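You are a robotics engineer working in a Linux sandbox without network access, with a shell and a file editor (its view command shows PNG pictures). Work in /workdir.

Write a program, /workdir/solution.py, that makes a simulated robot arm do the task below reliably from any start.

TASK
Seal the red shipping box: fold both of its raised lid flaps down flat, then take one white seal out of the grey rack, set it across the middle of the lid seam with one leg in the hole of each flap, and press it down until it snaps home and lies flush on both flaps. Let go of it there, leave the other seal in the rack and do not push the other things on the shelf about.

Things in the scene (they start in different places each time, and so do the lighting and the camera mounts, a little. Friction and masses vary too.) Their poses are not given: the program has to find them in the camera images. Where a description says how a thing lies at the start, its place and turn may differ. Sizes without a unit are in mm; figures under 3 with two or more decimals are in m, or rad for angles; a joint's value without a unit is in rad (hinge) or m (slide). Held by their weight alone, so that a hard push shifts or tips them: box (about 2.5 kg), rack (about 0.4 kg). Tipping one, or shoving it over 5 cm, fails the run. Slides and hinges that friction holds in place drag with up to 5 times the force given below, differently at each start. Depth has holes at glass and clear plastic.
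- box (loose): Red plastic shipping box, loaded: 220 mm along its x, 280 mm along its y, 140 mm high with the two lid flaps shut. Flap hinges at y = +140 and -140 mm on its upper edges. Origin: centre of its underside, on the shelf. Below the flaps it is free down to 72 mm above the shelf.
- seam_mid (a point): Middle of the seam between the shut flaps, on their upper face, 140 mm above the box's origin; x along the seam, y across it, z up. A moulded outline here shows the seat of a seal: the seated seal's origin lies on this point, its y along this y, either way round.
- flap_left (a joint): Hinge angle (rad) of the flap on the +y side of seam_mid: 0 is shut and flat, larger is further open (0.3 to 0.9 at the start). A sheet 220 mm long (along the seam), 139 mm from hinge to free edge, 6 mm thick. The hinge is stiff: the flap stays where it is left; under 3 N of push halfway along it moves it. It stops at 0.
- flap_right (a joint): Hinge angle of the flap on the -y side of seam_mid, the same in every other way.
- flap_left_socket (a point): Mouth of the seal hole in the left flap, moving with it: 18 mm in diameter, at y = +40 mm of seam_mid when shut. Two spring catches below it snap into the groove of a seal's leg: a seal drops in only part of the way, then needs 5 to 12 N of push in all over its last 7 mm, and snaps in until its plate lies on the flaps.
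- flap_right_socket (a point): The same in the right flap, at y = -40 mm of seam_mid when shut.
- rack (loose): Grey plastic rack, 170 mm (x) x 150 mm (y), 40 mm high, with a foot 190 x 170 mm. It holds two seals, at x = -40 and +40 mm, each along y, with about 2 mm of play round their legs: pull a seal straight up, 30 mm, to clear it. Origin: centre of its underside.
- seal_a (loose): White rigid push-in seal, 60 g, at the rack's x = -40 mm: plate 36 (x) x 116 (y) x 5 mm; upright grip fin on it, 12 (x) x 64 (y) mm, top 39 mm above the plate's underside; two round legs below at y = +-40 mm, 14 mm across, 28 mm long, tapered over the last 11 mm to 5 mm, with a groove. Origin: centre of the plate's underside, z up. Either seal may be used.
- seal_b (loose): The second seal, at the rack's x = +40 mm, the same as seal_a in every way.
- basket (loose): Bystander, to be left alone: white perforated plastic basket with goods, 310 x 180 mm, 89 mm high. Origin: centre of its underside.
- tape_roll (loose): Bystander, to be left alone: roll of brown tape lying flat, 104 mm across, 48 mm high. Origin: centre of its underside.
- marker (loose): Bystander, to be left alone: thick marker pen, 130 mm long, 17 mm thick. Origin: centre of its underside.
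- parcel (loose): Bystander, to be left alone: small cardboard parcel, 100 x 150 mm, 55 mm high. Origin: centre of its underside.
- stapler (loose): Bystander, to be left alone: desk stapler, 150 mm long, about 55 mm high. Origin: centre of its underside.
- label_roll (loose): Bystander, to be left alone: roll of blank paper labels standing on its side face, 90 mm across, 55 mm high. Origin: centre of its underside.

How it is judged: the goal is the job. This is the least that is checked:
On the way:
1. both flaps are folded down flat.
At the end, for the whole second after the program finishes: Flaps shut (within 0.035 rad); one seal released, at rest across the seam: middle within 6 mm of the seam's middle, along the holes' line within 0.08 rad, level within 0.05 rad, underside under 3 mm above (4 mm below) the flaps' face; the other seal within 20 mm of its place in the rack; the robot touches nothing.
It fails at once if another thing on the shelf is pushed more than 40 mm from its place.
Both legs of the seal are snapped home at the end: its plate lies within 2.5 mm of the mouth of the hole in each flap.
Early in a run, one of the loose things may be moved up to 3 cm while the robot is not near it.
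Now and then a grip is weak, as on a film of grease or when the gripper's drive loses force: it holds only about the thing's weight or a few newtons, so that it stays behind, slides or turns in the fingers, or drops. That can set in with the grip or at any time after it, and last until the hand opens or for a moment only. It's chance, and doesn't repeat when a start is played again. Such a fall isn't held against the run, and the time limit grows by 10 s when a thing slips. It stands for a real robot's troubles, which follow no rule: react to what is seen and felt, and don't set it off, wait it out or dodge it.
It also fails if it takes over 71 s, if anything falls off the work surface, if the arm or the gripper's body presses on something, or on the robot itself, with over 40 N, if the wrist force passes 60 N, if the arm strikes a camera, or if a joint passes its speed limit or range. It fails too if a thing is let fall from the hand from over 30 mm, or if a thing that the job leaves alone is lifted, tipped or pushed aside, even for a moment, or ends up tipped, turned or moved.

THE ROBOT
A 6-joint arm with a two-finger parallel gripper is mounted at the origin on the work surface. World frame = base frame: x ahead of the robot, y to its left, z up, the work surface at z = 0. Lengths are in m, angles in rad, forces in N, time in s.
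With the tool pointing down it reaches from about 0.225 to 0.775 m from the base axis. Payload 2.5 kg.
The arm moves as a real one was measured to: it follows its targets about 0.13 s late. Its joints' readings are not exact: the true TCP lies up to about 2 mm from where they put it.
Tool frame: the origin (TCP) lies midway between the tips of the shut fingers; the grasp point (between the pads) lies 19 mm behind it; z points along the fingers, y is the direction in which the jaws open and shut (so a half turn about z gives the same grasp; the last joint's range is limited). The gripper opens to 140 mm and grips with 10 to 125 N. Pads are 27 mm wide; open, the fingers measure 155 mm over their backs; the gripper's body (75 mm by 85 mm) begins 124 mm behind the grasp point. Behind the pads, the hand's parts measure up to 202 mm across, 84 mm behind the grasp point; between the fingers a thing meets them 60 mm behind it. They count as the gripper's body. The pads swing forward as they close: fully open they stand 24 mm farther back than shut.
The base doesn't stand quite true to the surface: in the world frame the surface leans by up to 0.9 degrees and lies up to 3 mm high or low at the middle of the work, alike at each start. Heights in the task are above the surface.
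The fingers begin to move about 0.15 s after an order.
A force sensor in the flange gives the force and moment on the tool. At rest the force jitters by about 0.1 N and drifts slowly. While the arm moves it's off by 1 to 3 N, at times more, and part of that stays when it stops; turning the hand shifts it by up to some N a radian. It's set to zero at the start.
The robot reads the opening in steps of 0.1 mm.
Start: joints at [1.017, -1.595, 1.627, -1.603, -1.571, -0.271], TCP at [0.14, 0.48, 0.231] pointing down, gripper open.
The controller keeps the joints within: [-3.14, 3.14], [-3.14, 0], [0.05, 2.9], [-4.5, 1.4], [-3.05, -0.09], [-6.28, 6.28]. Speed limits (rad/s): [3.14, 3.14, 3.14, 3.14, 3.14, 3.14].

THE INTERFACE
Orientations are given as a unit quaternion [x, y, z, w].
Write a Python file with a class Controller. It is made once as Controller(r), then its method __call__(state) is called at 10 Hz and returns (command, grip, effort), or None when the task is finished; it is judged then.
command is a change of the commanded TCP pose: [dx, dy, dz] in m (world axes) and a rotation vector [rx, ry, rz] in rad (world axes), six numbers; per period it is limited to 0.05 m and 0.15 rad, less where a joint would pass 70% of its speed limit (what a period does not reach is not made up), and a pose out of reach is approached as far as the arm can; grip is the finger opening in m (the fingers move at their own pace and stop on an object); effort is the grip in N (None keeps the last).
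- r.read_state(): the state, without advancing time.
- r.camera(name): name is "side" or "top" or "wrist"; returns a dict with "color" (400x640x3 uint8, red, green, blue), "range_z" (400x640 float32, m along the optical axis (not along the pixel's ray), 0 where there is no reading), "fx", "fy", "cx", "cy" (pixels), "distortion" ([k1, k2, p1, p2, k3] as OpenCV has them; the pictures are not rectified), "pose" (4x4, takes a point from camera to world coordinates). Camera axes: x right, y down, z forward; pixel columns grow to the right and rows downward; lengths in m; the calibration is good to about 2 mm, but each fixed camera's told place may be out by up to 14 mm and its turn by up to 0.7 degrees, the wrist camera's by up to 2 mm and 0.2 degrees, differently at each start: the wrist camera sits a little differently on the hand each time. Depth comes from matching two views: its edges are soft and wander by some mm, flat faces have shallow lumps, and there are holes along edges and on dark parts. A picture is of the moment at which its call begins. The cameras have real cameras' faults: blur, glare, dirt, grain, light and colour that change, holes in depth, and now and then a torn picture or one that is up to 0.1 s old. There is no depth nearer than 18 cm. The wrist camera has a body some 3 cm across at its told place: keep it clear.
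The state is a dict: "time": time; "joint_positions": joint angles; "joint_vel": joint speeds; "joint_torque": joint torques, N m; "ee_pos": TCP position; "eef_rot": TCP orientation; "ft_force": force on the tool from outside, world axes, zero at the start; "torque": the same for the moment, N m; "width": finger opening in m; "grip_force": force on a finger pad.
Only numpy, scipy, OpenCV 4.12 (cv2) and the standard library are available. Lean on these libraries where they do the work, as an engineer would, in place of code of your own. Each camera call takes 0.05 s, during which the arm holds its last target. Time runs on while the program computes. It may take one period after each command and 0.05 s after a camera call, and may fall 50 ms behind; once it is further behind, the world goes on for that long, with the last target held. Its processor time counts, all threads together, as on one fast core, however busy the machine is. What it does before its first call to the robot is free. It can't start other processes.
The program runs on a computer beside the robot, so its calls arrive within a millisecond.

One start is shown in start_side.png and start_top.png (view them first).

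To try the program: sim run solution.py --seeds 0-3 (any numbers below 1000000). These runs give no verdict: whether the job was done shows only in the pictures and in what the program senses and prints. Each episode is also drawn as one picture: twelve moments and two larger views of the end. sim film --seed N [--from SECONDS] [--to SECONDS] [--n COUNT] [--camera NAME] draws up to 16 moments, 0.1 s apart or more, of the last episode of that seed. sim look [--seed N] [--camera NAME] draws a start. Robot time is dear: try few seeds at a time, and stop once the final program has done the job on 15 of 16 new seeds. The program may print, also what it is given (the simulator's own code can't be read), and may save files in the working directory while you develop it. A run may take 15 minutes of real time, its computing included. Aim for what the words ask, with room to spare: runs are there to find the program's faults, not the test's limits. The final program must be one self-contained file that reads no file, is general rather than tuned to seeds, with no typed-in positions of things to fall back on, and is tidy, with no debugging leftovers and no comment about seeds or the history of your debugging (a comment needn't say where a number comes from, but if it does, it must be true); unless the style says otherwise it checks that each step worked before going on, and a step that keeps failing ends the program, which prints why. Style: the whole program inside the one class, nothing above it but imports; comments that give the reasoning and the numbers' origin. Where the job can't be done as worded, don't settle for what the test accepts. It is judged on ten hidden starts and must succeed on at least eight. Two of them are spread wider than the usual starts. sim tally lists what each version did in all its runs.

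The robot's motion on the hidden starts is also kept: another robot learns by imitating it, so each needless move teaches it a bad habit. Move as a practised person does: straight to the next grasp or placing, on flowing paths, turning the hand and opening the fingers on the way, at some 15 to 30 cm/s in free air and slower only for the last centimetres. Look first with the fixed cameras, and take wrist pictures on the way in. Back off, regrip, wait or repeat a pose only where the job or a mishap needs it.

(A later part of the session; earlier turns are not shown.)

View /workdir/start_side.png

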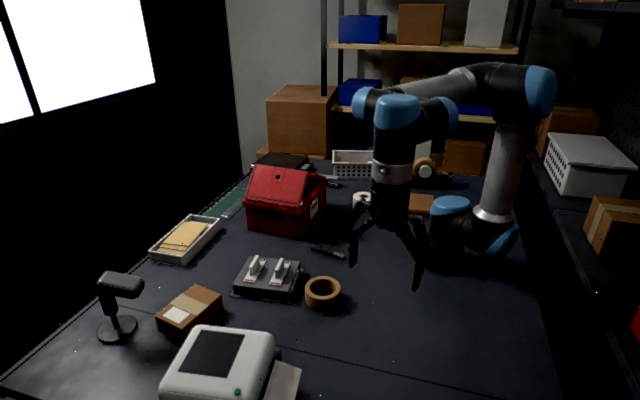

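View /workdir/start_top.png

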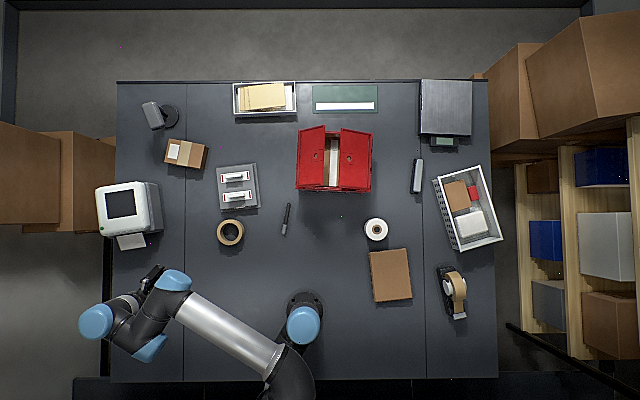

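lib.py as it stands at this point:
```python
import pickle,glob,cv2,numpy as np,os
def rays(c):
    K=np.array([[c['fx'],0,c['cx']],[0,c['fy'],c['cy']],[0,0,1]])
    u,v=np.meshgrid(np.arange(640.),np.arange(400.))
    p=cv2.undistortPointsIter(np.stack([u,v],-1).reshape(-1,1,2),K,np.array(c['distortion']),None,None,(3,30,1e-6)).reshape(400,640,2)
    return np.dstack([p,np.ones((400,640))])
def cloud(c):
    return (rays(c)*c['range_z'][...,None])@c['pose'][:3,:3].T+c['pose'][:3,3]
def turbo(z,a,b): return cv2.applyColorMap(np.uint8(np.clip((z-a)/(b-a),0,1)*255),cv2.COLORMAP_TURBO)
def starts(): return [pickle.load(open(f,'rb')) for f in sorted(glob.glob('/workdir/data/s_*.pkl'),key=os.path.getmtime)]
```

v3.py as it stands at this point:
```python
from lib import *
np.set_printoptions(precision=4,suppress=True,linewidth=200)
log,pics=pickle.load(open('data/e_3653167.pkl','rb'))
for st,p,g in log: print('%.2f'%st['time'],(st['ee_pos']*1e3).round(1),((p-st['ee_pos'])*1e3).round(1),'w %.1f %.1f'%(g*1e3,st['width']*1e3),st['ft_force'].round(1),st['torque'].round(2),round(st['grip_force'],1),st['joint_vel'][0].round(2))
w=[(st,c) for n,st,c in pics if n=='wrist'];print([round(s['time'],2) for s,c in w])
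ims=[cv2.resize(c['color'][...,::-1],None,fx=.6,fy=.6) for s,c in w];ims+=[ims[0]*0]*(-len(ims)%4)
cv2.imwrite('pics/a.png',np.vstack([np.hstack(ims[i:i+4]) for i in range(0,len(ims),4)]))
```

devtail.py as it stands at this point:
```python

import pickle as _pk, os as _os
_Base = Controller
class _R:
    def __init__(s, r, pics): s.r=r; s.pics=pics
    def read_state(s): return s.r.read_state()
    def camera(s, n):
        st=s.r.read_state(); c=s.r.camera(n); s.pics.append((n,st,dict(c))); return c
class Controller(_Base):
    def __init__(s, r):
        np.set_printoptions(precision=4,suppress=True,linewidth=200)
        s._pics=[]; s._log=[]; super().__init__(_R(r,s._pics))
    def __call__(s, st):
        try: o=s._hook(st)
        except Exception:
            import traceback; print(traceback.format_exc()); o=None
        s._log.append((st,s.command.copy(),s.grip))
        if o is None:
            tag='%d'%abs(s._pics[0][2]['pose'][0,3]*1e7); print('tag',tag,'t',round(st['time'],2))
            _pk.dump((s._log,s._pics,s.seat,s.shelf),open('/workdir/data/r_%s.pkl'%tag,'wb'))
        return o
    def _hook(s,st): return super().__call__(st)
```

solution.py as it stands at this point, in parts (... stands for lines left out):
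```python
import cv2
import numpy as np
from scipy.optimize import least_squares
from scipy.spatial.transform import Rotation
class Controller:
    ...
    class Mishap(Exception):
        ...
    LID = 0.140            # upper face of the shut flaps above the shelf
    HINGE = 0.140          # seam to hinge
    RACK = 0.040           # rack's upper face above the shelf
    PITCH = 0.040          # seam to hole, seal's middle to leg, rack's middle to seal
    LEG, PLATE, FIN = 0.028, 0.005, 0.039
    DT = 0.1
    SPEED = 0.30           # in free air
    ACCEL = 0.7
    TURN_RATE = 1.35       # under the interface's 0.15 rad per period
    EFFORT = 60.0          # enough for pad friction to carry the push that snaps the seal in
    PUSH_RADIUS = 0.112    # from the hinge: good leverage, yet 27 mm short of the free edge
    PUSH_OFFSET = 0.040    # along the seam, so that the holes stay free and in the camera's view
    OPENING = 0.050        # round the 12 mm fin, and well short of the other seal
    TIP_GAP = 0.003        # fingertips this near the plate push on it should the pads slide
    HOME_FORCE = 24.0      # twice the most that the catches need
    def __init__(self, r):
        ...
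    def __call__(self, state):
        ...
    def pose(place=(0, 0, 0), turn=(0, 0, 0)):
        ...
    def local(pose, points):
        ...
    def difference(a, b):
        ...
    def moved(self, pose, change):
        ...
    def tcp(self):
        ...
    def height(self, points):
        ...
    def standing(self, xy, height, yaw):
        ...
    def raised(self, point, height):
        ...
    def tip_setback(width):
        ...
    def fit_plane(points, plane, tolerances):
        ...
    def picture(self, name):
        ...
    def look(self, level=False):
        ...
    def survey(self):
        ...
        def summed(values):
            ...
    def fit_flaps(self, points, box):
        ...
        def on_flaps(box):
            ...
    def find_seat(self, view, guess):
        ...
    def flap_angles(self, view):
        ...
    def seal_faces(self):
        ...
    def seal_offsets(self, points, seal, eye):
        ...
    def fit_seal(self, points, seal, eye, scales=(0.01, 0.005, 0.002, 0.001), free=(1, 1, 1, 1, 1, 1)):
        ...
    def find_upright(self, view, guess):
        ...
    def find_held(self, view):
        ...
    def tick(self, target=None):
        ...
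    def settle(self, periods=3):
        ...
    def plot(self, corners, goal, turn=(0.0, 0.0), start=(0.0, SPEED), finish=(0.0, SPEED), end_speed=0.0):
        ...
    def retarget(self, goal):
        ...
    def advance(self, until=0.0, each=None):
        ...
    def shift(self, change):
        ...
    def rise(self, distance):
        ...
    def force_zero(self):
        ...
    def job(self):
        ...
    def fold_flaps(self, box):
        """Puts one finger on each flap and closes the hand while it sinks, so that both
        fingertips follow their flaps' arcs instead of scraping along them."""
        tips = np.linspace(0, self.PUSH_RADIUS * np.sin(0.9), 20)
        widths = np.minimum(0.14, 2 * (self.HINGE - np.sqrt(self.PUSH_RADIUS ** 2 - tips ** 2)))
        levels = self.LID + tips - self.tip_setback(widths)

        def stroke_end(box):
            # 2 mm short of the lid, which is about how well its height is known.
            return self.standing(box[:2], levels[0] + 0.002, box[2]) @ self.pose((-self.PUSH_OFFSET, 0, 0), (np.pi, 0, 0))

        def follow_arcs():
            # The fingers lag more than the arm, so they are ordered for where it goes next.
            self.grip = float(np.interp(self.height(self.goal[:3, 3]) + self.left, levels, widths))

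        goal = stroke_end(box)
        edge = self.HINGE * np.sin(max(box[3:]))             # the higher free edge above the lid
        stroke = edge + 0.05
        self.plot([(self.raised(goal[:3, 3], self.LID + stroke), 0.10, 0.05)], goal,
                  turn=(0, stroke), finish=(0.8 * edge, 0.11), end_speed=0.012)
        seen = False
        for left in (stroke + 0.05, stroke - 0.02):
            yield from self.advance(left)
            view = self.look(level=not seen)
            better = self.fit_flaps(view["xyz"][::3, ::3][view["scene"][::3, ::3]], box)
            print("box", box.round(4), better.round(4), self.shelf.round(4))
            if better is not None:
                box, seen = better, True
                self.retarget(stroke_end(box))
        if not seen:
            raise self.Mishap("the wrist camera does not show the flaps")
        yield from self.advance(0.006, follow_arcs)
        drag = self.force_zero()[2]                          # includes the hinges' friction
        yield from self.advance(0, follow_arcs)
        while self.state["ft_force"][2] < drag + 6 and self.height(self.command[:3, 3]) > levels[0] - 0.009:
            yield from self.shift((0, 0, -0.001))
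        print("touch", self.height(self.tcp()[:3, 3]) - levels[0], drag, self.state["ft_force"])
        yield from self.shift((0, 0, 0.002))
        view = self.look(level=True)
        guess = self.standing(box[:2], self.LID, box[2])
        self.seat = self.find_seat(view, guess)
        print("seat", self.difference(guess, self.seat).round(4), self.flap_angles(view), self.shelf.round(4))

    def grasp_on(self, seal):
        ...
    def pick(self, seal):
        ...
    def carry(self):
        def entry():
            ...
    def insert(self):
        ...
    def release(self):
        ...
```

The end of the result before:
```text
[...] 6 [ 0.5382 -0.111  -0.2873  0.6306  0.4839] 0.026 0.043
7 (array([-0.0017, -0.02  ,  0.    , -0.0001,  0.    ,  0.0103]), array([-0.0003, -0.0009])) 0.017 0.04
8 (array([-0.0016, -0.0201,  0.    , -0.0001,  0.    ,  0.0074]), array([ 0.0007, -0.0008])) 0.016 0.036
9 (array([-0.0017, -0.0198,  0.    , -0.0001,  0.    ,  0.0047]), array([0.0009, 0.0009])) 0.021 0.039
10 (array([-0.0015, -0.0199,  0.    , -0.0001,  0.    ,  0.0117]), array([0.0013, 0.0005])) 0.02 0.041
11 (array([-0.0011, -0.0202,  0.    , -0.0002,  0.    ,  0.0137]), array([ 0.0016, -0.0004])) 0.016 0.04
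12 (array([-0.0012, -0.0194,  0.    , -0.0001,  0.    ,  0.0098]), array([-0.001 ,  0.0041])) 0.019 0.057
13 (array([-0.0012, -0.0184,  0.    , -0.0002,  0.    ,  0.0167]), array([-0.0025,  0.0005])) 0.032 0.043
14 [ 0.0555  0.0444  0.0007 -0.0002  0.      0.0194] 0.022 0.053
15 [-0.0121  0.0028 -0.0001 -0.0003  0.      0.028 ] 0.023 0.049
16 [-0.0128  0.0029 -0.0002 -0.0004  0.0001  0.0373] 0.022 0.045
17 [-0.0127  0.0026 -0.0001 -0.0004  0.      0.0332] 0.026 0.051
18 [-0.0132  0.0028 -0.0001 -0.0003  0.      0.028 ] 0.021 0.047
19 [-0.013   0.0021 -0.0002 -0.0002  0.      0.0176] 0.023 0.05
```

```bash
cd /workdir; cat > v5.py <<'E'
from lib import *
log,pics=pickle.load(open('data/e_3653167.pkl','rb'))
out=[]
for n,st,c in [pics[i] for i in (0,3,4,5,6,7,8,12)]:
    P=cloud(c)[c['range_z']>0];P=P[(P[:,2]<.26)];P=P[np.argsort(P[:,2])]
    im=np.zeros((400,400));i=((.75-P[:,0])/.0012).astype(int);j=((.1-P[:,1])/.0012).astype(int)
    k=(i>=0)&(i<400)&(j>=0)&(j<400);im[i[k],j[k]]=P[k,2]
    im=cv2.dilate(im,np.ones((2,2) if n=='wrist' else (4,4)))
    im=turbo(im,0,.25);im[::50]=255;im[:,::50]=255;cv2.putText(im,'%s %.2f'%(n,st['time']),(5,20),0,.6,(255,255,255));out.append(im)
cv2.imwrite('pics/a.png',np.vstack([np.hstack(out[:4]),np.hstack(out[4:])]))
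E
python3 v5.py
```

View /workdir/pics/a.png

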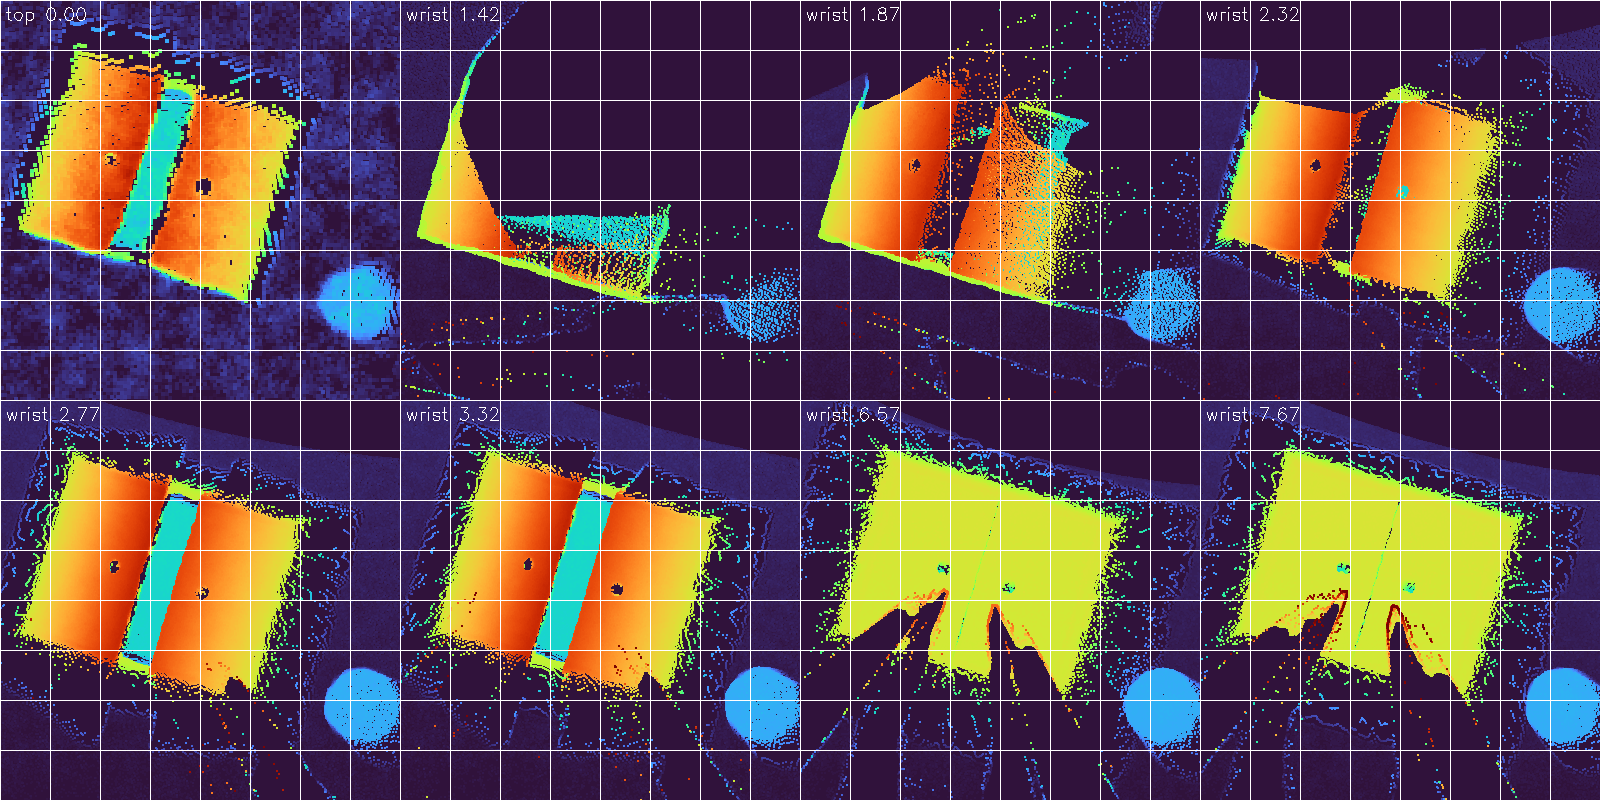

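```bash
cd /workdir; sed -i 's/for left in (stroke + 0.05, stroke - 0.02):/for left in (stroke + 0.04, edge + 0.015):/' solution.py; cat solution.py devtail.py > dev.py; time sim run dev.py --seeds 0-1
```

```text
seed 0: ran (13.3 s, 0.05 s of it while the program computed)
  peaks (forces smoothed over 0.04 s; joint_speed as a share of its limit): {'wrist_N': 34.59, 'joint_speed': 0.47}
  printed:
    box [ 0.5411 -0.0911 -0.2986  0.6233  0.4816] [ 0.5296 -0.0915 -0.2894  0.6281  0.4856] [ 0.0131 -0.0008 -0.0033]
    box [ 0.5296 -0.0915 -0.2894  0.6281  0.4856] [ 0.5356 -0.0938 -0.2892  0.6285  0.4853] [ 0.0131 -0.0008 -0.0033]
    touch -0.0021791552051735608 8.12649025860688 [-4.304  -4.9777 30.3352]
    seat [ 0.0037 -0.0171  0.0001  0.     -0.     -0.0023] [-0.001   0.0006] [ 0.012  -0.0007 -0.0028]
    seal [-0.0121  0.0027 -0.0002 -0.0005  0.      0.0376]
    seal [-0.0011 -0.0001  0.0001  0.     -0.     -0.0006]
    seat2 None
    held [-0.      0.001   0.0006 -0.     -0.003  -0.    ] 0.8844133099824869 3425
    held [-0.0001  0.0008  0.0009  0.      0.0052  0.    ] 0.8788927335640139 3464
      gap 35.0 [-0.1  0.2 -1.2]
      gap 31.6 [0.4 1.  0.3]
      gap 29.3 [-0.1  0.9  0. ]
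      gap 27.3 [-0.4  1.3 -0.6]
      gap 25.3 [ 0.4  1.6 -0.5]
      gap 23.2 [-0.5  1.  -0.1]
      gap 20.8 [ 0.   0.3 -0.4]
      gap 17.6 [-0.1  1.7 -0.7]
      gap 13.8 [ 0.2  1.1 -0. ]
      gap 9.9 [ 2.4 -0.4  1.9]
      gap 6.6 [-1.   0.4 11. ]
      gap 3.5 [0.  0.2 5.5]
      gap 0.8 [-1.6  2.1 14.1]
      gap 0.6 [-9.2  5.  27. ]
    end [-0.      0.0004 -0.0003 -0.0001  0.      0.0046]
    tag 3653167 t 11.95
seed 1: ran (13.2 s, 0.05 s of it while the program computed)
  peaks (forces smoothed over 0.04 s; joint_speed as a share of its limit): {'wrist_N': 30.09, 'joint_speed': 0.55}
  printed:
    box [0.4784 0.2743 0.2791 0.5096 0.4247] [0.4886 0.253  0.2694 0.5417 0.4167] [ 0.012   0.0001 -0.0017]
    box [0.4886 0.253  0.2694 0.5417 0.4167] [0.4941 0.2542 0.2711 0.5404 0.4196] [ 0.012   0.0001 -0.0017]
    touch -0.0032396717948770803 5.511759551551627 [-5.4295 -1.0056 12.3154]
    seat [ 0.0241 -0.0099  0.0003  0.     -0.     -0.0018] [-0.0006  0.0005] [ 0.0131 -0.0007 -0.0024]
    seal [ 0.0099 -0.0236  0.0002 -0.0003  0.      0.0201]
    seal [-0.0001 -0.0005 -0.0001 -0.0002  0.      0.0121]
    seat2 None
    held [ 0.0005 -0.0006  0.0008  0.      0.0031  0.    ] 0.883399209486166 3538
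    held [ 0.0003 -0.0004  0.0007 -0.     -0.     -0.    ] 0.8605577689243028 3513
      gap 33.1 [ 0.2  0.1 -0.7]
      gap 31.0 [ 0.2 -0.8  0. ]
      gap 29.2 [-0.1 -0.5  0.6]
      gap 27.2 [-0.5 -0.8  0.1]
      gap 25.3 [-0.5 -0.8 -0.7]
      gap 23.2 [ 0.5 -0.4  0.3]
      gap 20.8 [ 0.3 -0.8  0.6]
      gap 17.6 [ 0.7 -2.4  1.4]
      gap 14.0 [ 1.  -3.6  1. ]
      gap 9.9 [ 0.8 -2.7  4.6]
      gap 6.5 [ 0.2 -4.7  9.6]
      gap 3.6 [ 0.4 -5.2  9.6]
      gap 1.1 [ 2.3 -3.7  0.2]
      gap -0.3 [-2.8 -7.1 15.4]
      gap -0.5 [-7.6 -8.  26.7]
    end [-0.0003 -0.0007 -0.0005  0.0004 -0.     -0.0323]
    tag 3377926 t 11.85
seed 0 drawn, picture: /workdir/pics/film_11_0.png
seed 1 drawn, picture: /workdir/pics/film_11_1.png
2 run

real	2m3.808s
user	0m0.183s
sys	0m0.054s
```

View /workdir/pics/film_11_1.png

```bash
cd /workdir; cat > v6.py <<'E'
from lib import *
import sys
np.set_printoptions(precision=4,suppress=True,linewidth=200)
log,pics,seat,shelf=pickle.load(open('data/r_%s.pkl'%sys.argv[1],'rb'))
t0,t1=(float(sys.argv[2]),float(sys.argv[3])) if len(sys.argv)>2 else (0,99)
pp=None
for st,p,g in log:
    if t0<=st['time']<=t1: print('%.2f'%st['time'],(st['ee_pos']*1e3).round(1),'step',((p[:3,3]-pp)*1e3).round(1) if pp is not None else '','w %.1f %.1f'%(g*1e3,st['width']*1e3),st['ft_force'].round(1),round(st['grip_force'],1),st['joint_vel'][5].round(2))
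    pp=p[:3,3]
w=[(st,c) for n,st,c in pics if n=='wrist' and t0<=st['time']<=t1][:12]
ims=[]
for s,c in w:
    z=cloud(c)[...,2];z[c['range_z']==0]=-1
    im=np.hstack([c['color'][20:340,160:480,::-1],turbo(z[20:340,160:480],0,.24)]);cv2.putText(im,'%.2f'%s['time'],(5,20),0,.6,(255,0,0));ims.append(im)
ims+=[ims[0]*0]*(-len(ims)%3)
cv2.imwrite('pics/a.png',np.vstack([np.hstack(ims[i:i+3]) for i in range(0,len(ims),3)]))
E
python3 v6.py 3377926
```

View /workdir/pics/a.png

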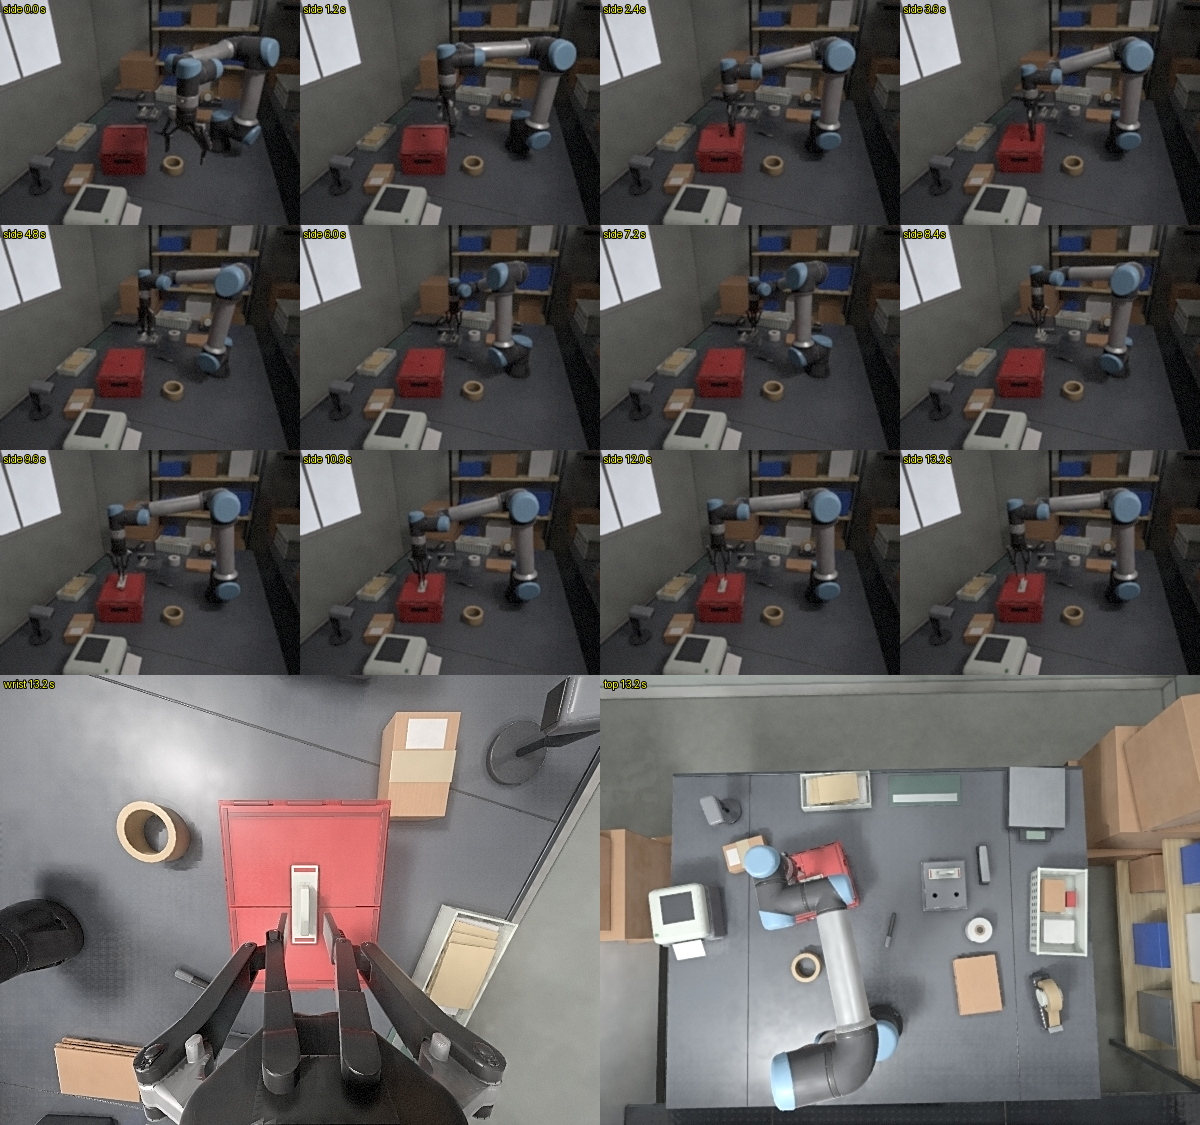

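```text
0.00 [139.5 480.2 231.2] step  w 140.0 140.1 [0. 0. 0.] 0.0 0.0
0.20 [140.  479.8 231.2] step [ 8.4 -6.1  0.8] w 140.0 140.1 [-0.3  0.2 -0.3] 0.0 -0.03
0.30 [143.  477.6 231.5] step [ 14.1 -10.3   1.4] w 140.0 140.1 [-0.8  1.   0.1] 0.0 -0.11
0.40 [150.8 472.  232.3] step [ 19.7 -14.4   1.9] w 140.0 140.1 [-0.5  0.7  0.9] 0.0 -0.16
0.50 [164.1 462.4 233.6] step [ 24.  -17.4   2.3] w 140.0 140.1 [-1.   2.   0.9] 0.0 -0.1
0.60 [182.9 449.  235.4] step [ 24.2 -17.6   2.4] w 140.0 140.1 [-0.7  1.1 -0.2] 0.0 0.13
0.70 [205.5 432.8 237.7] step [ 24.2 -17.6   2.4] w 140.0 140.1 [-0.3  0.1 -1.8] 0.0 0.38
0.80 [229.4 415.5 240. ] step [ 24.2 -17.6   2.4] w 140.0 140.1 [-1.3 -1.   0.1] 0.0 0.48
0.90 [253.5 398.  242.4] step [ 24.2 -17.6   2.4] w 140.0 140.1 [-1.3  0.4  0.1] 0.0 0.51
1.00 [277.7 380.4 244.7] step [ 24.2 -17.6   2.4] w 140.0 140.1 [-1.8 -1.1  1.6] 0.0 0.53
1.10 [301.8 362.9 247.1] step [ 24.2 -17.6   2.4] w 140.0 140.1 [-3.7 -0.3 -0.3] 0.0 0.54
1.20 [326.  345.3 249.4] step [ 24.2 -17.6   1.5] w 140.0 140.1 [-2.6 -0.3 -0.7] 0.0 0.56
1.30 [350.2 327.7 251.7] step [ 24.2 -17.6  -2. ] w 140.0 140.1 [-3.6 -0.3  2.1] 0.0 0.42
1.40 [374.4 310.2 253. ] step [ 14.3 -13.3  -3.2] w 140.0 140.1 [-2.2  0.1 -0.1] 0.0 0.13
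1.55 [401.1 289.7 251.3] step [ 14.7 -15.2  -6.1] w 140.0 140.1 [-3.3  0.8  0.4] 0.0 -0.12
1.65 [414.7 277.5 248.4] step [ 12.  -12.5 -11.3] w 140.0 140.1 [-4.3  1.6  0.1] 0.0 -0.26
1.75 [428.7 263.6 242.3] step [  4.9  -4.9 -17.8] w 140.0 140.1 [-3.8  0.   0.1] 0.0 -0.28
1.85 [440.3 251.7 231.5] step [  1.3   0.  -14.4] w 98.0 140.1 [-2.1 -0.3  3.1] 0.0 -0.19
2.00 [447.4 244.2 213.2] step [  2.    0.1 -10.7] w 80.3 140.1 [-3.  -0.4  0.8] 0.0 -0.04
2.10 [449.2 243.4 201.3] step [  1.7   0.1 -10.8] w 69.3 130.1 [-3.2 -0.  -0.4] 0.0 -0.02
2.20 [451.  243.4 189.9] step [  0.6   0.  -11. ] w 62.1 105.2 [-2.4  0.2 -1.1] 0.0 -0.01
2.30 [452.7 243.2 179.2] step [  0.2   0.  -11. ] w 57.9 80.3 [-3.6 -0.3  4.3] 3.1 -0.01
2.40 [453.5 243.4 168.4] step [ 0.1  0.  -9.4] w 56.2 62.9 [-5.4 -2.   7. ] 3.5 -0.0
2.50 [454.  243.5 157.8] step [ 0.   0.  -2.8] w 56.1 58.1 [-4.3 -1.1  6.7] 3.5 -0.0
2.60 [454.1 243.5 149.1] step [ 0.  0. -1.] w 56.1 56.3 [-3.7 -0.5  6.3] 3.5 0.0
2.70 [454.2 243.5 145. ] step [ 0.  0. -1.] w 56.1 56.0 [-4.2 -0.7  7.8] 3.5 0.0
2.80 [454.2 243.5 143.1] step [ 0.  0. -1.] w 56.1 56.0 [-4.3 -0.4  7.6] 3.5 -0.0
2.90 [454.2 243.5 142. ] step [ 0.  0. -1.] w 56.1 56.0 [-4.5 -0.6  7.3] 3.5 -0.0
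3.00 [454.2 243.6 141. ] step [ 0.  0. -1.] w 56.1 56.0 [-5.  -0.4  7.6] 3.5 -0.0
3.10 [454.2 243.5 140. ] step [ 0.  0. -1.] w 56.1 56.0 [-4.6 -0.1  7.7] 3.6 0.0
3.20 [454.2 243.5 139. ] step [ 0.  0. -1.] w 56.1 56.0 [-3.7 -0.2  7.4] 3.6 -0.0
3.30 [454.2 243.5 138. ] step [0. 0. 2.] w 56.1 56.0 [-5.4 -1.  12.3] 6.5 -0.0
3.40 [454.3 243.6 137.9] step [ 0.  -0.   3.6] w 56.1 56.0 [-6.7 -1.2 13.5] 6.4 0.0
3.55 [453.8 243.5 138.7] step [ 0.   0.  10.4] w 56.1 56.0 [-3.   0.4 -0.6] 0.0 0.0
3.65 [453.7 243.4 142.4] step [ 0.1 -3.5 15.9] w 56.1 56.0 [-3.4 -0.2 -1.9] 0.0 -0.0
3.75 [453.7 242.9 151.8] step [  0.4 -12.9  12.2] w 50.0 56.0 [-1.8  0.5 -1.4] 0.0 -0.06
3.85 [454.1 238.8 165.4] step [  0.6 -23.    6.8] w 50.0 56.0 [-2.7  1.4 -0.7] 0.0 -0.24
3.95 [454.6 226.9 177.4] step [  0.8 -29.5   1.3] w 50.0 50.4 [-4.9  0.7 -2. ] 0.0 -0.57
4.05 [455.4 205.9 184.9] step [  0.8 -30.    0. ] w 50.0 50.1 [-2.9  2.1  1. ] 0.0 -0.99
4.15 [456.3 178.5 187.7] step [  0.8 -30.    0. ] w 50.0 50.1 [-2.3 -0.4  1. ] 0.0 -1.36
4.25 [457.1 149.1 188.4] step [  0.8 -30.    0. ] w 50.0 50.1 [-2.7 -1.6 -0.6] 0.0 -1.61
4.35 [457.9 119.2 188.6] step [  0.8 -30.    0. ] w 50.0 50.1 [-1.3 -0.6  1.1] 0.0 -1.71
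4.45 [458.8  89.3 188.6] step [  0.8 -30.    0. ] w 50.0 50.1 [-2.4 -0.4  1. ] 0.0 -1.74
4.55 [459.6  59.4 188.6] step [  0.8 -30.    0. ] w 50.0 50.1 [0.8 0.2 1.4] 0.0 -1.74
4.65 [460.5  29.4 188.6] step [  0.8 -30.    0. ] w 50.0 50.1 [ 0.5 -1.4  0.5] 0.0 -1.74
4.75 [461.3  -0.5 188.7] step [  0.8 -30.    0. ] w 50.0 50.1 [0.1 0.2 1.1] 0.0 -1.72
4.85 [462.2 -30.5 188.6] step [  0.8 -30.    0. ] w 50.0 50.1 [0.6 0.3 0.4] 0.0 -1.71
4.95 [463.  -60.4 188.7] step [  0.8 -30.    0. ] w 50.0 50.1 [-1.3 -1.1 -0.6] 0.0 -1.68
5.05 [463.8 -90.4 188.8] step [  0.8 -30.   -0.4] w 50.0 50.1 [-1.6  0.1 -0.2] 0.0 -1.59
5.15 [ 464.7 -120.4  188.8] step [  0.8 -29.   -5.3] w 50.0 50.1 [0.5 0.  0.8] 0.0 -1.37
5.25 [ 465.6 -150.2  187.8] step [  0.6 -21.4 -11.8] w 50.0 50.1 [ 0.5  1.8 -1.6] 0.0 -1.08
5.35 [ 466.3 -178.4  182.7] step [  0.4 -12.7 -18.1] w 50.0 50.1 [ 0.4 -1.5  1. ] 0.0 -0.72
5.45 [ 466.8 -200.4  171.7] step [  2.3  -8.3 -11.2] w 50.0 50.1 [ 1.3 -0.1  0.4] 0.0 -0.39
5.60 [ 467.1 -217.6  153.5] step [  3.4  -9.2 -16.3] w 50.0 50.1 [ 0.   2.  -0.1] 0.0 -0.14
5.70 [ 469.3 -225.7  142.7] step [  0.9  -2.4 -19.9] w 50.0 50.1 [0.1 0.7 0.2] 0.0 -0.15
5.85 [ 472.4 -235.   124.6] step [  1.5  -3.7 -16.1] w 50.0 50.1 [0.7 0.7 1.3] 0.0 -0.07
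5.95 [ 473.5 -238.1  108.7] step [  1.2  -3.1 -11.5] w 50.0 50.1 [-0.4  1.4 -0.6] 0.0 -0.09
6.05 [ 474.7 -241.3   93. ] step [  0.4  -1.1 -10. ] w 50.0 50.1 [1.5 0.3 0.6] 0.0 -0.09
6.15 [ 475.8 -244.1   80.5] step [ 0.1 -0.3 -9.9] w 50.0 50.1 [ 1.   1.3 -0.1] 0.0 -0.06
6.25 [ 476.4 -245.7   69.9] step [ 0.  -0.1 -5.4] w 0.0 50.1 [0.8 1.9 1. ] 0.0 -0.03
6.35 [ 476.5 -246.2   60.6] step [ 0.  -0.  -0.9] w 0.0 50.1 [ 0.3  0.6 -1. ] 0.0 -0.01
6.45 [ 476.6 -246.4   54.7] step [0. 0. 0.] w 0.0 40.1 [ 1.3  1.1 -0.7] 0.0 -0.0
6.55 [ 476.6 -246.5   52.5] step [0. 0. 0.] w 0.0 15.2 [1.4 1.4 0.1] 0.0 -0.0
6.65 [ 477.  -246.7   52.6] step [ 0.  -0.   3.6] w 0.0 9.5 [-0.8  3.   9.7] 61.9 -0.0
6.75 [ 476.8 -246.6   52.8] step [ 0.   0.  10.1] w 0.0 9.5 [ 1.3  1.3 -1. ] 60.8 0.0
6.85 [ 476.5 -246.4   56.1] step [ 0.   0.  12.1] w 0.0 9.5 [ 0.9  1.7 -2.2] 60.8 0.0
6.95 [ 476.6 -246.4   64.6] step [ 0.   0.  16.6] w 0.0 9.5 [-0.1  1.5 -1. ] 60.8 0.01
7.05 [ 476.6 -246.5   76.6] step [ 0.   0.  23.6] w 0.0 9.5 [ 1.8  0.9 -2.4] 60.8 0.0
7.15 [ 476.7 -246.5   92.9] step [ 0.   0.5 29.4] w 0.0 9.5 [ 0.6  2.8 -1.8] 60.8 0.0
7.25 [ 476.9 -246.5  115.4] step [ 0.5  5.7 28.9] w 0.0 9.5 [ 0.5  0.6 -2.3] 60.8 -0.01
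7.35 [ 477.2 -245.5  142.9] step [ 1.  12.4 21. ] w 0.0 9.5 [-0.9 -0.7 -0.7] 60.8 0.01
7.45 [ 477.8 -240.3  170.4] step [ 1.5 18.6 12.1] w 0.0 9.5 [1.5 0.3 1.5] 60.8 0.07
7.55 [ 478.7 -228.8  192.1] step [ 2.  25.5  3.6] w 0.0 9.5 [ 0.2 -1.1  0.3] 60.8 0.15
7.65 [ 480.1 -210.9  205.6] step [ 2.4 29.8  0. ] w 0.0 9.5 [ 0.3 -1.3  0.7] 60.8 0.24
7.75 [ 482.  -186.8  211.2] step [ 2.4 29.9  0. ] w 0.0 9.5 [ 0.3 -1.7  1.5] 60.8 0.31
7.85 [ 484.3 -158.4  212.7] step [ 2.4 29.9  0. ] w 0.0 9.5 [-0.3  2.  -0.7] 60.8 0.36
7.95 [ 486.7 -128.8  213. ] step [ 2.4 29.9  0. ] w 0.0 9.5 [2.6 1.3 0.5] 60.8 0.39
8.05 [489.  -98.9 213. ] step [ 2.4 29.9  0. ] w 0.0 9.5 [-0.3  2.6 -2. ] 60.8 0.41
8.15 [491.4 -69.  213.1] step [ 2.4 29.9  0. ] w 0.0 9.5 [ 1.7 -0.  -0.5] 60.8 0.42
8.25 [493.8 -39.2 213.1] step [ 2.4 29.9  0. ] w 0.0 9.5 [-0.4  1.4 -0.9] 60.8 0.44
8.35 [496.2  -9.3 213.1] step [ 2.4 29.9  0. ] w 0.0 9.5 [-0.2  1.4 -0.8] 60.8 0.44
8.45 [498.5  20.6 213. ] step [ 2.4 29.9  0. ] w 0.0 9.5 [ 2.4  1.5 -1.2] 60.8 0.45
8.55 [500.9  50.4 213.1] step [ 2.4 29.9  0. ] w 0.0 9.5 [ 0.7  2.3 -0.6] 60.8 0.45
8.65 [503.3  80.3 213.1] step [ 2.4 29.9  0. ] w 0.0 9.5 [ 0.7  1.6 -0.8] 60.8 0.45
8.80 [505.8 115.6 213.1] step [ 2.4 29.9  0. ] w 0.0 9.5 [ 1.3 -0.6 -1. ] 60.8 0.35
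8.90 [508.  141.1 213.2] step [ 2.3 29.2 -0.7] w 0.0 9.5 [ 0.3  0.  -2.2] 60.8 0.45
9.00 [510.4 170.  213.1] step [ 1.8 23.  -4. ] w 0.0 9.5 [ 1.   0.7 -1.3] 60.8 0.48
9.10 [512.7 198.3 212.1] step [ 1.1 13.9 -8.2] w 0.0 9.5 [ 0.9  1.3 -0.5] 60.8 0.44
9.20 [514.4 221.5 208.3] step [  0.3   3.3 -10.9] w 0.0 9.5 [2.1 3.1 0.9] 60.8 0.33
9.35 [515.4 239.4 199.4] step [ 0.   0.  -5.9] w 0.0 9.5 [0.9 1.6 0.5] 60.8 0.1
9.45 [515.6 243.1 191.3] step [ 0.   0.  -0.2] w 0.0 9.5 [ 1.1  2.4 -0.8] 60.8 0.04
9.55 [515.6 244.1 185.3] step [ 0. -0. -2.] w 0.0 9.5 [ 1.6  2.5 -0.9] 60.8 0.01
9.65 [515.7 244.3 183.2] step [ 0. -0. -2.] w 0.0 9.5 [ 1.5  1.6 -0.2] 60.8 0.0
9.75 [515.8 244.4 181.4] step [ 0. -0. -2.] w 0.0 9.5 [1.2 1.9 0.4] 60.8 0.0
9.85 [515.8 244.4 179.4] step [ 0. -0. -2.] w 0.0 9.5 [ 0.8  1.6 -0.1] 60.8 0.0
9.95 [515.8 244.4 177.4] step [ 0.  -0.  -2.4] w 0.0 9.5 [ 0.8  1.6 -0.9] 60.8 -0.0
10.05 [515.9 244.4 175.4] step [ 0.  -0.  -3.4] w 0.0 9.5 [1.8 2.  0.2] 60.8 -0.0
10.15 [515.9 244.4 173. ] step [ 0.1 -0.  -4. ] w 0.0 9.5 [1.6 1.6 0.4] 60.8 -0.0
10.25 [516.  244.3 169.8] step [ 0.1 -0.  -4. ] w 0.0 9.5 [2.  0.1 1.2] 60.9 -0.0
10.35 [516.3 244.  166.2] step [ 0.1 -0.  -4. ] w 0.0 9.5 [ 2.4 -1.2  0.9] 60.9 -0.0
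10.45 [516.3 244.  162.1] step [ 0.  -0.  -3.3] w 0.0 9.5 [ 2.1 -0.2  4.4] 61.2 -0.0
10.55 [516.7 243.9 158.7] step [ 0.  -0.1 -1.8] w 0.0 9.5 [ 1.5 -2.3  9.4] 61.9 -0.0
10.65 [516.8 243.9 155.8] step [ 0.  -0.1 -1.1] w 0.0 9.5 [ 1.7 -2.8  9.5] 61.9 -0.0
10.75 [516.7 243.8 153.3] step [ 0.  -0.  -1.2] w 0.0 9.5 [ 3.6 -1.3 -0. ] 60.8 -0.0
10.85 [516.8 243.5 151.9] step [-0.1 -0.2 -0.7] w 0.0 9.5 [-1.4 -4.7 15.2] 62.5 -0.0
10.95 [516.9 243.5 151.7] step [-0.  0.  1.] w 40.0 9.5 [-6.2 -5.6 26.5] 63.7 -0.0
11.05 [516.9 243.5 151.7] step [0. 0. 0.] w 40.0 9.5 [-6.6 -5.2 26.8] 63.7 0.0
11.15 [516.5 243.8 151.1] step [0. 0. 0.] w 40.0 19.5 [ 1.9  1.9 -0.6] 0.0 -0.0
11.25 [516.2 243.9 150.3] step [0.  0.  3.5] w 40.0 39.6 [1.5 1.5 0.5] 0.0 -0.0
11.35 [516.1 243.9 150.8] step [ 0.   0.  10.5] w 40.0 39.9 [ 1.8  1.9 -0.4] 0.0 -0.0
11.45 [516.  243.9 154.4] step [ 0.   0.  17.5] w 40.0 39.9 [ 1.6  1.2 -1.2] 0.0 0.0
11.55 [516.  243.9 164. ] step [ 0.   0.  16.5] w 40.0 39.9 [ 1.2  1.5 -0.3] 0.0 0.0
11.65 [516.3 244.  179.2] step [0.  0.  9.5] w 40.0 39.9 [ 1.1  0.7 -0.3] 0.0 -0.0
11.75 [516.5 244.  194.6] step [0.  0.  2.6] w 40.0 39.9 [1.5 1.7 0.7] 0.0 0.0
11.85 [516.5 244.  204.8] step [0. 0. 0.] w 40.0 39.9 [0.8 1.3 1.8] 0.0 -0.0
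```

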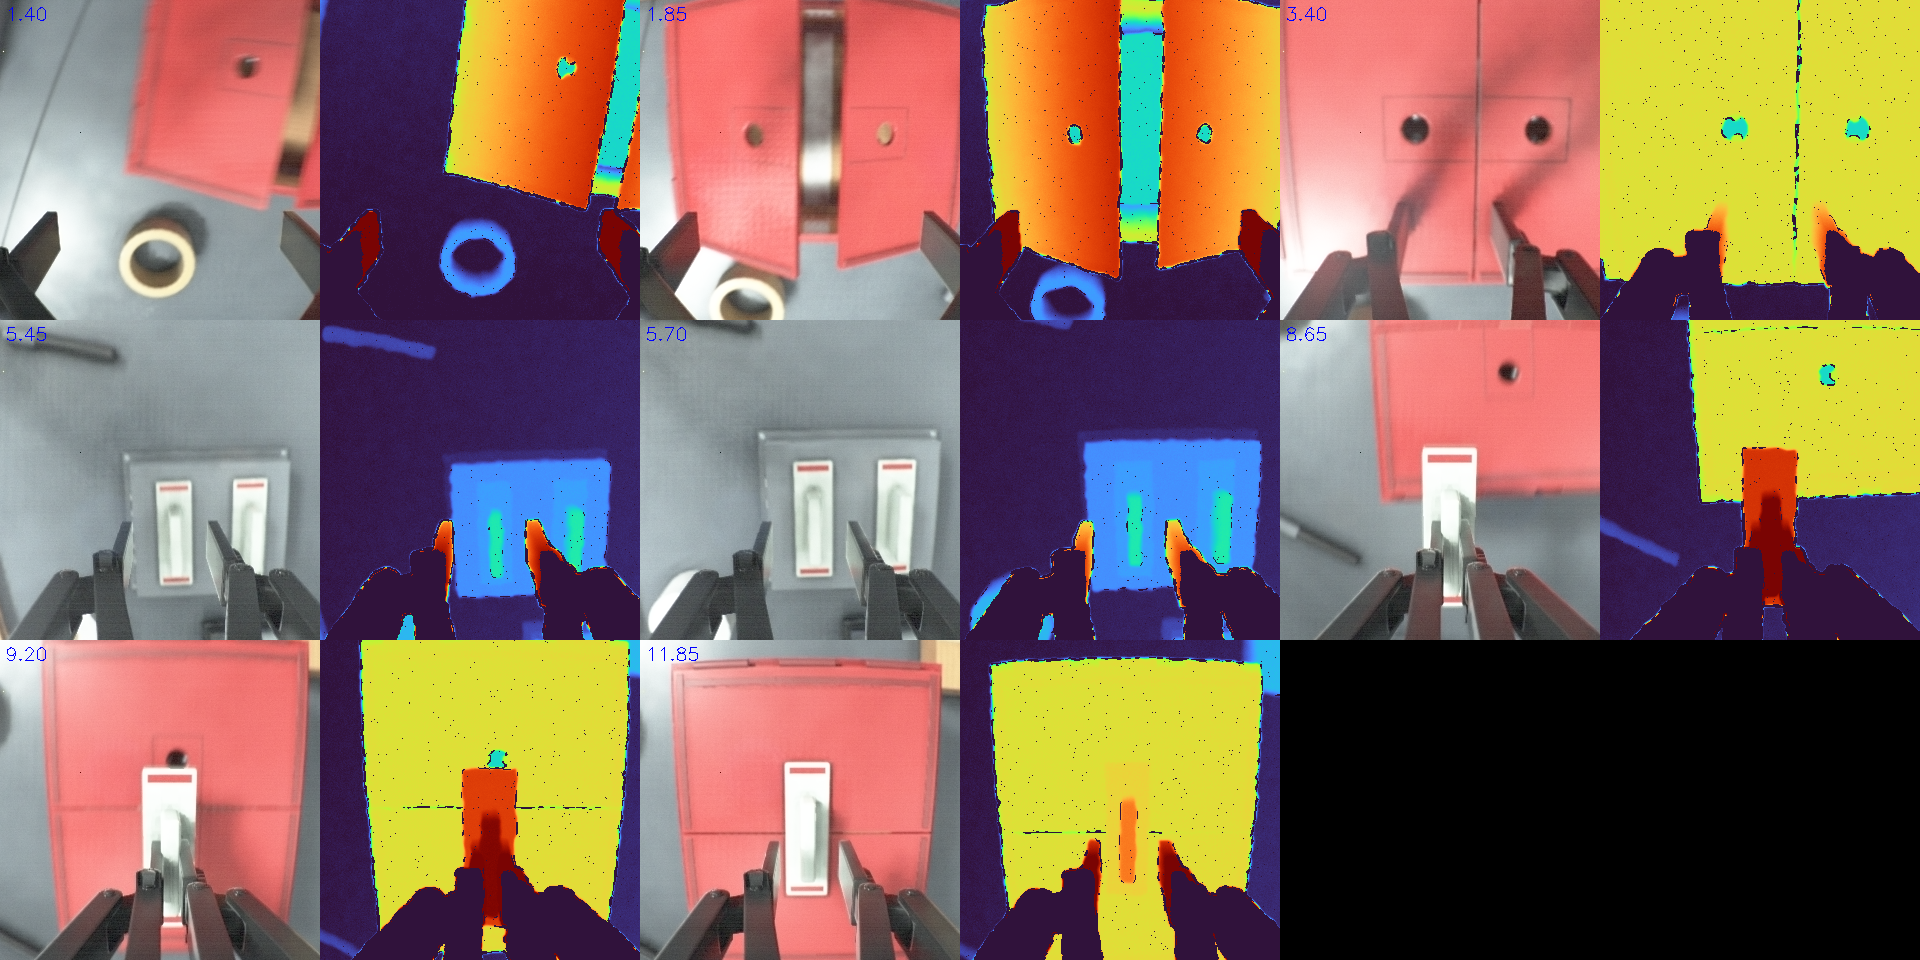

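```bash
cd /workdir; python3 v6.py 3653167 1.8 5.2; sim film --seed 1 --from 1.5 --to 3.0 --n 16 --camera top; sim tally
```

```text
1.80 [363.  136.7 259.7] step [ 16.3 -25.1   2.1] w 140.0 140.1 [ 2.9 -2.8 -0.6] 0.0 0.3
1.90 [379.2 111.5 261.8] step [ 16.3 -25.1   2.1] w 140.0 140.1 [ 4.7 -4.2 -0.1] 0.0 0.34
2.00 [395.5  86.4 263.9] step [ 16.3 -25.1   2.1] w 140.0 140.1 [ 4.  -4.6  0.1] 0.0 0.35
2.10 [411.7  61.3 266. ] step [ 16.3 -25.1   2.1] w 140.0 140.1 [ 3.6 -4.8  0.9] 0.0 0.28
2.20 [428.   36.2 268.1] step [ 16.3 -25.2   1. ] w 140.0 140.1 [ 2.2 -5.5  0. ] 0.0 0.16
2.30 [444.2  11.  270.1] step [ 16.2 -25.   -2.9] w 140.0 140.1 [ 3.8 -4.   0.9] 0.0 0.02
2.40 [460.5 -14.1 270.8] step [  8.2 -17.   -7. ] w 140.0 140.1 [ 4.  -5.7 -0.7] 0.0 -0.12
2.55 [478.1 -42.7 267.6] step [  3.6 -12.4 -11.9] w 140.0 140.1 [ 4.  -5.7  0.4] 0.0 -0.18
2.65 [485.4 -57.6 261.5] step [  0.4  -6.3 -17.2] w 140.0 140.1 [ 4.9 -6.3  0.6] 0.0 -0.24
2.75 [489.6 -69.9 250.3] step [  1.2  -1.  -17.6] w 140.0 140.1 [ 4.8 -5.8 -0.1] 0.0 -0.19
2.90 [491.2 -78.6 231.8] step [  1.4  -0.8 -12. ] w 109.6 140.1 [ 4.7 -6.9  1.5] 0.0 -0.05
3.00 [492.3 -80.2 217.9] step [  1.2  -0.7 -11. ] w 86.0 140.1 [ 3.5 -7.7 -0. ] 0.0 -0.02
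3.10 [493.5 -81.1 205.1] step [  0.4  -0.2 -11. ] w 72.8 130.1 [ 4.8 -5.2 -0. ] 0.0 -0.01
3.20 [494.6 -81.7 193.7] step [  0.1  -0.1 -11. ] w 64.4 105.2 [ 3.7 -6.7 -0.2] 0.0 -0.01
3.30 [495.3 -82.  182.9] step [  0.  -0. -11.] w 59.1 80.5 [ 2.7 -3.1  5.2] 5.4 -0.0
3.40 [495.7 -82.2 172.2] step [  0.   -0.  -10.6] w 56.6 65.3 [ 0.8 -5.5 11.3] 5.9 0.0
3.50 [496.  -82.3 161.5] step [ 0.  -0.  -5.2] w 56.1 59.5 [ 3.4 -4.8 11.1] 6.0 -0.0
3.60 [496.1 -82.6 151.8] step [ 0.  -0.  -0.3] w 56.1 56.8 [ 3.4 -7.2 10.1] 6.0 0.0
3.70 [496.1 -82.7 146. ] step [ 0.  0. -1.] w 56.1 56.0 [ 3.6 -7.5 12.3] 6.1 -0.0
3.80 [496.1 -82.8 144.1] step [ 0.  0. -1.] w 56.1 56.0 [ 3.2 -8.  12.9] 6.1 0.0
3.90 [496.1 -82.8 143. ] step [ 0.  0. -1.] w 56.1 56.0 [ 3.2 -8.  12.5] 6.1 0.0
4.00 [496.1 -82.8 142. ] step [ 0.  0. -1.] w 56.1 56.0 [ 2.6 -6.9 12.6] 6.1 0.0
4.10 [496.1 -82.8 140.9] step [ 0.  0. -1.] w 56.1 56.0 [ 2.9 -8.  12.8] 6.2 -0.0
4.20 [496.1 -82.8 139.9] step [ 0.  0. -1.] w 56.1 56.0 [ 3.2 -7.8 13. ] 6.2 0.0
4.30 [496.1 -82.9 138.9] step [ 0.  0. -1.] w 56.1 56.0 [ 3.4 -8.1 12.7] 6.3 0.0
4.40 [496.2 -82.9 138.5] step [0. 0. 2.] w 56.1 56.0 [-4.3 -5.  30.3] 15.2 -0.0
4.50 [496.2 -82.9 138.5] step [ 0.  -0.   3.5] w 56.1 56.0 [-4.  -5.2 29.2] 14.7 0.0
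4.65 [496.1 -82.6 139.1] step [ 0.   0.  10.5] w 56.1 56.0 [ 5.6 -6.6  1.2] 0.6 -0.0
4.75 [495.3 -82.2 142. ] step [-0.1  3.3 16. ] w 56.1 56.0 [ 3.8 -7.  -0.7] 0.0 0.0
4.85 [495.3 -81.6 151.3] step [-0.3 12.7 12.3] w 50.0 56.0 [ 4.2 -7.4 -1.6] 0.0 0.05
4.95 [495.5 -77.8 164.9] step [-0.5 23.   6.9] w 50.0 56.0 [ 4.5 -7.  -0.3] 0.0 0.24
5.05 [495.4 -66.1 177. ] step [-0.7 29.5  1.3] w 50.0 50.4 [ 4.  -8.1  0. ] 0.0 0.56
5.15 [495.1 -45.2 184.5] step [-0.7 30.  -0. ] w 50.0 50.1 [ 1.4 -8.3 -0.9] 0.0 0.98
picture: /workdir/pics/part_0_1.png
version 1, cap.py: 8 runs, on seeds 0-7; peak wrist force 0 N, highest fall 0 mm, largest shift of a thing to be left alone 0 mm
version 2, ex1.py: 1 runs, on seeds 0; peak wrist force 46 N, highest fall 0 mm, largest shift of a thing to be left alone 0 mm
version 3, dev.py: 2 runs, on seeds 0-1; peak wrist force 35 N, highest fall 0 mm, largest shift of a thing to be left alone 0 mm
The program as it stands hasn't run.
```

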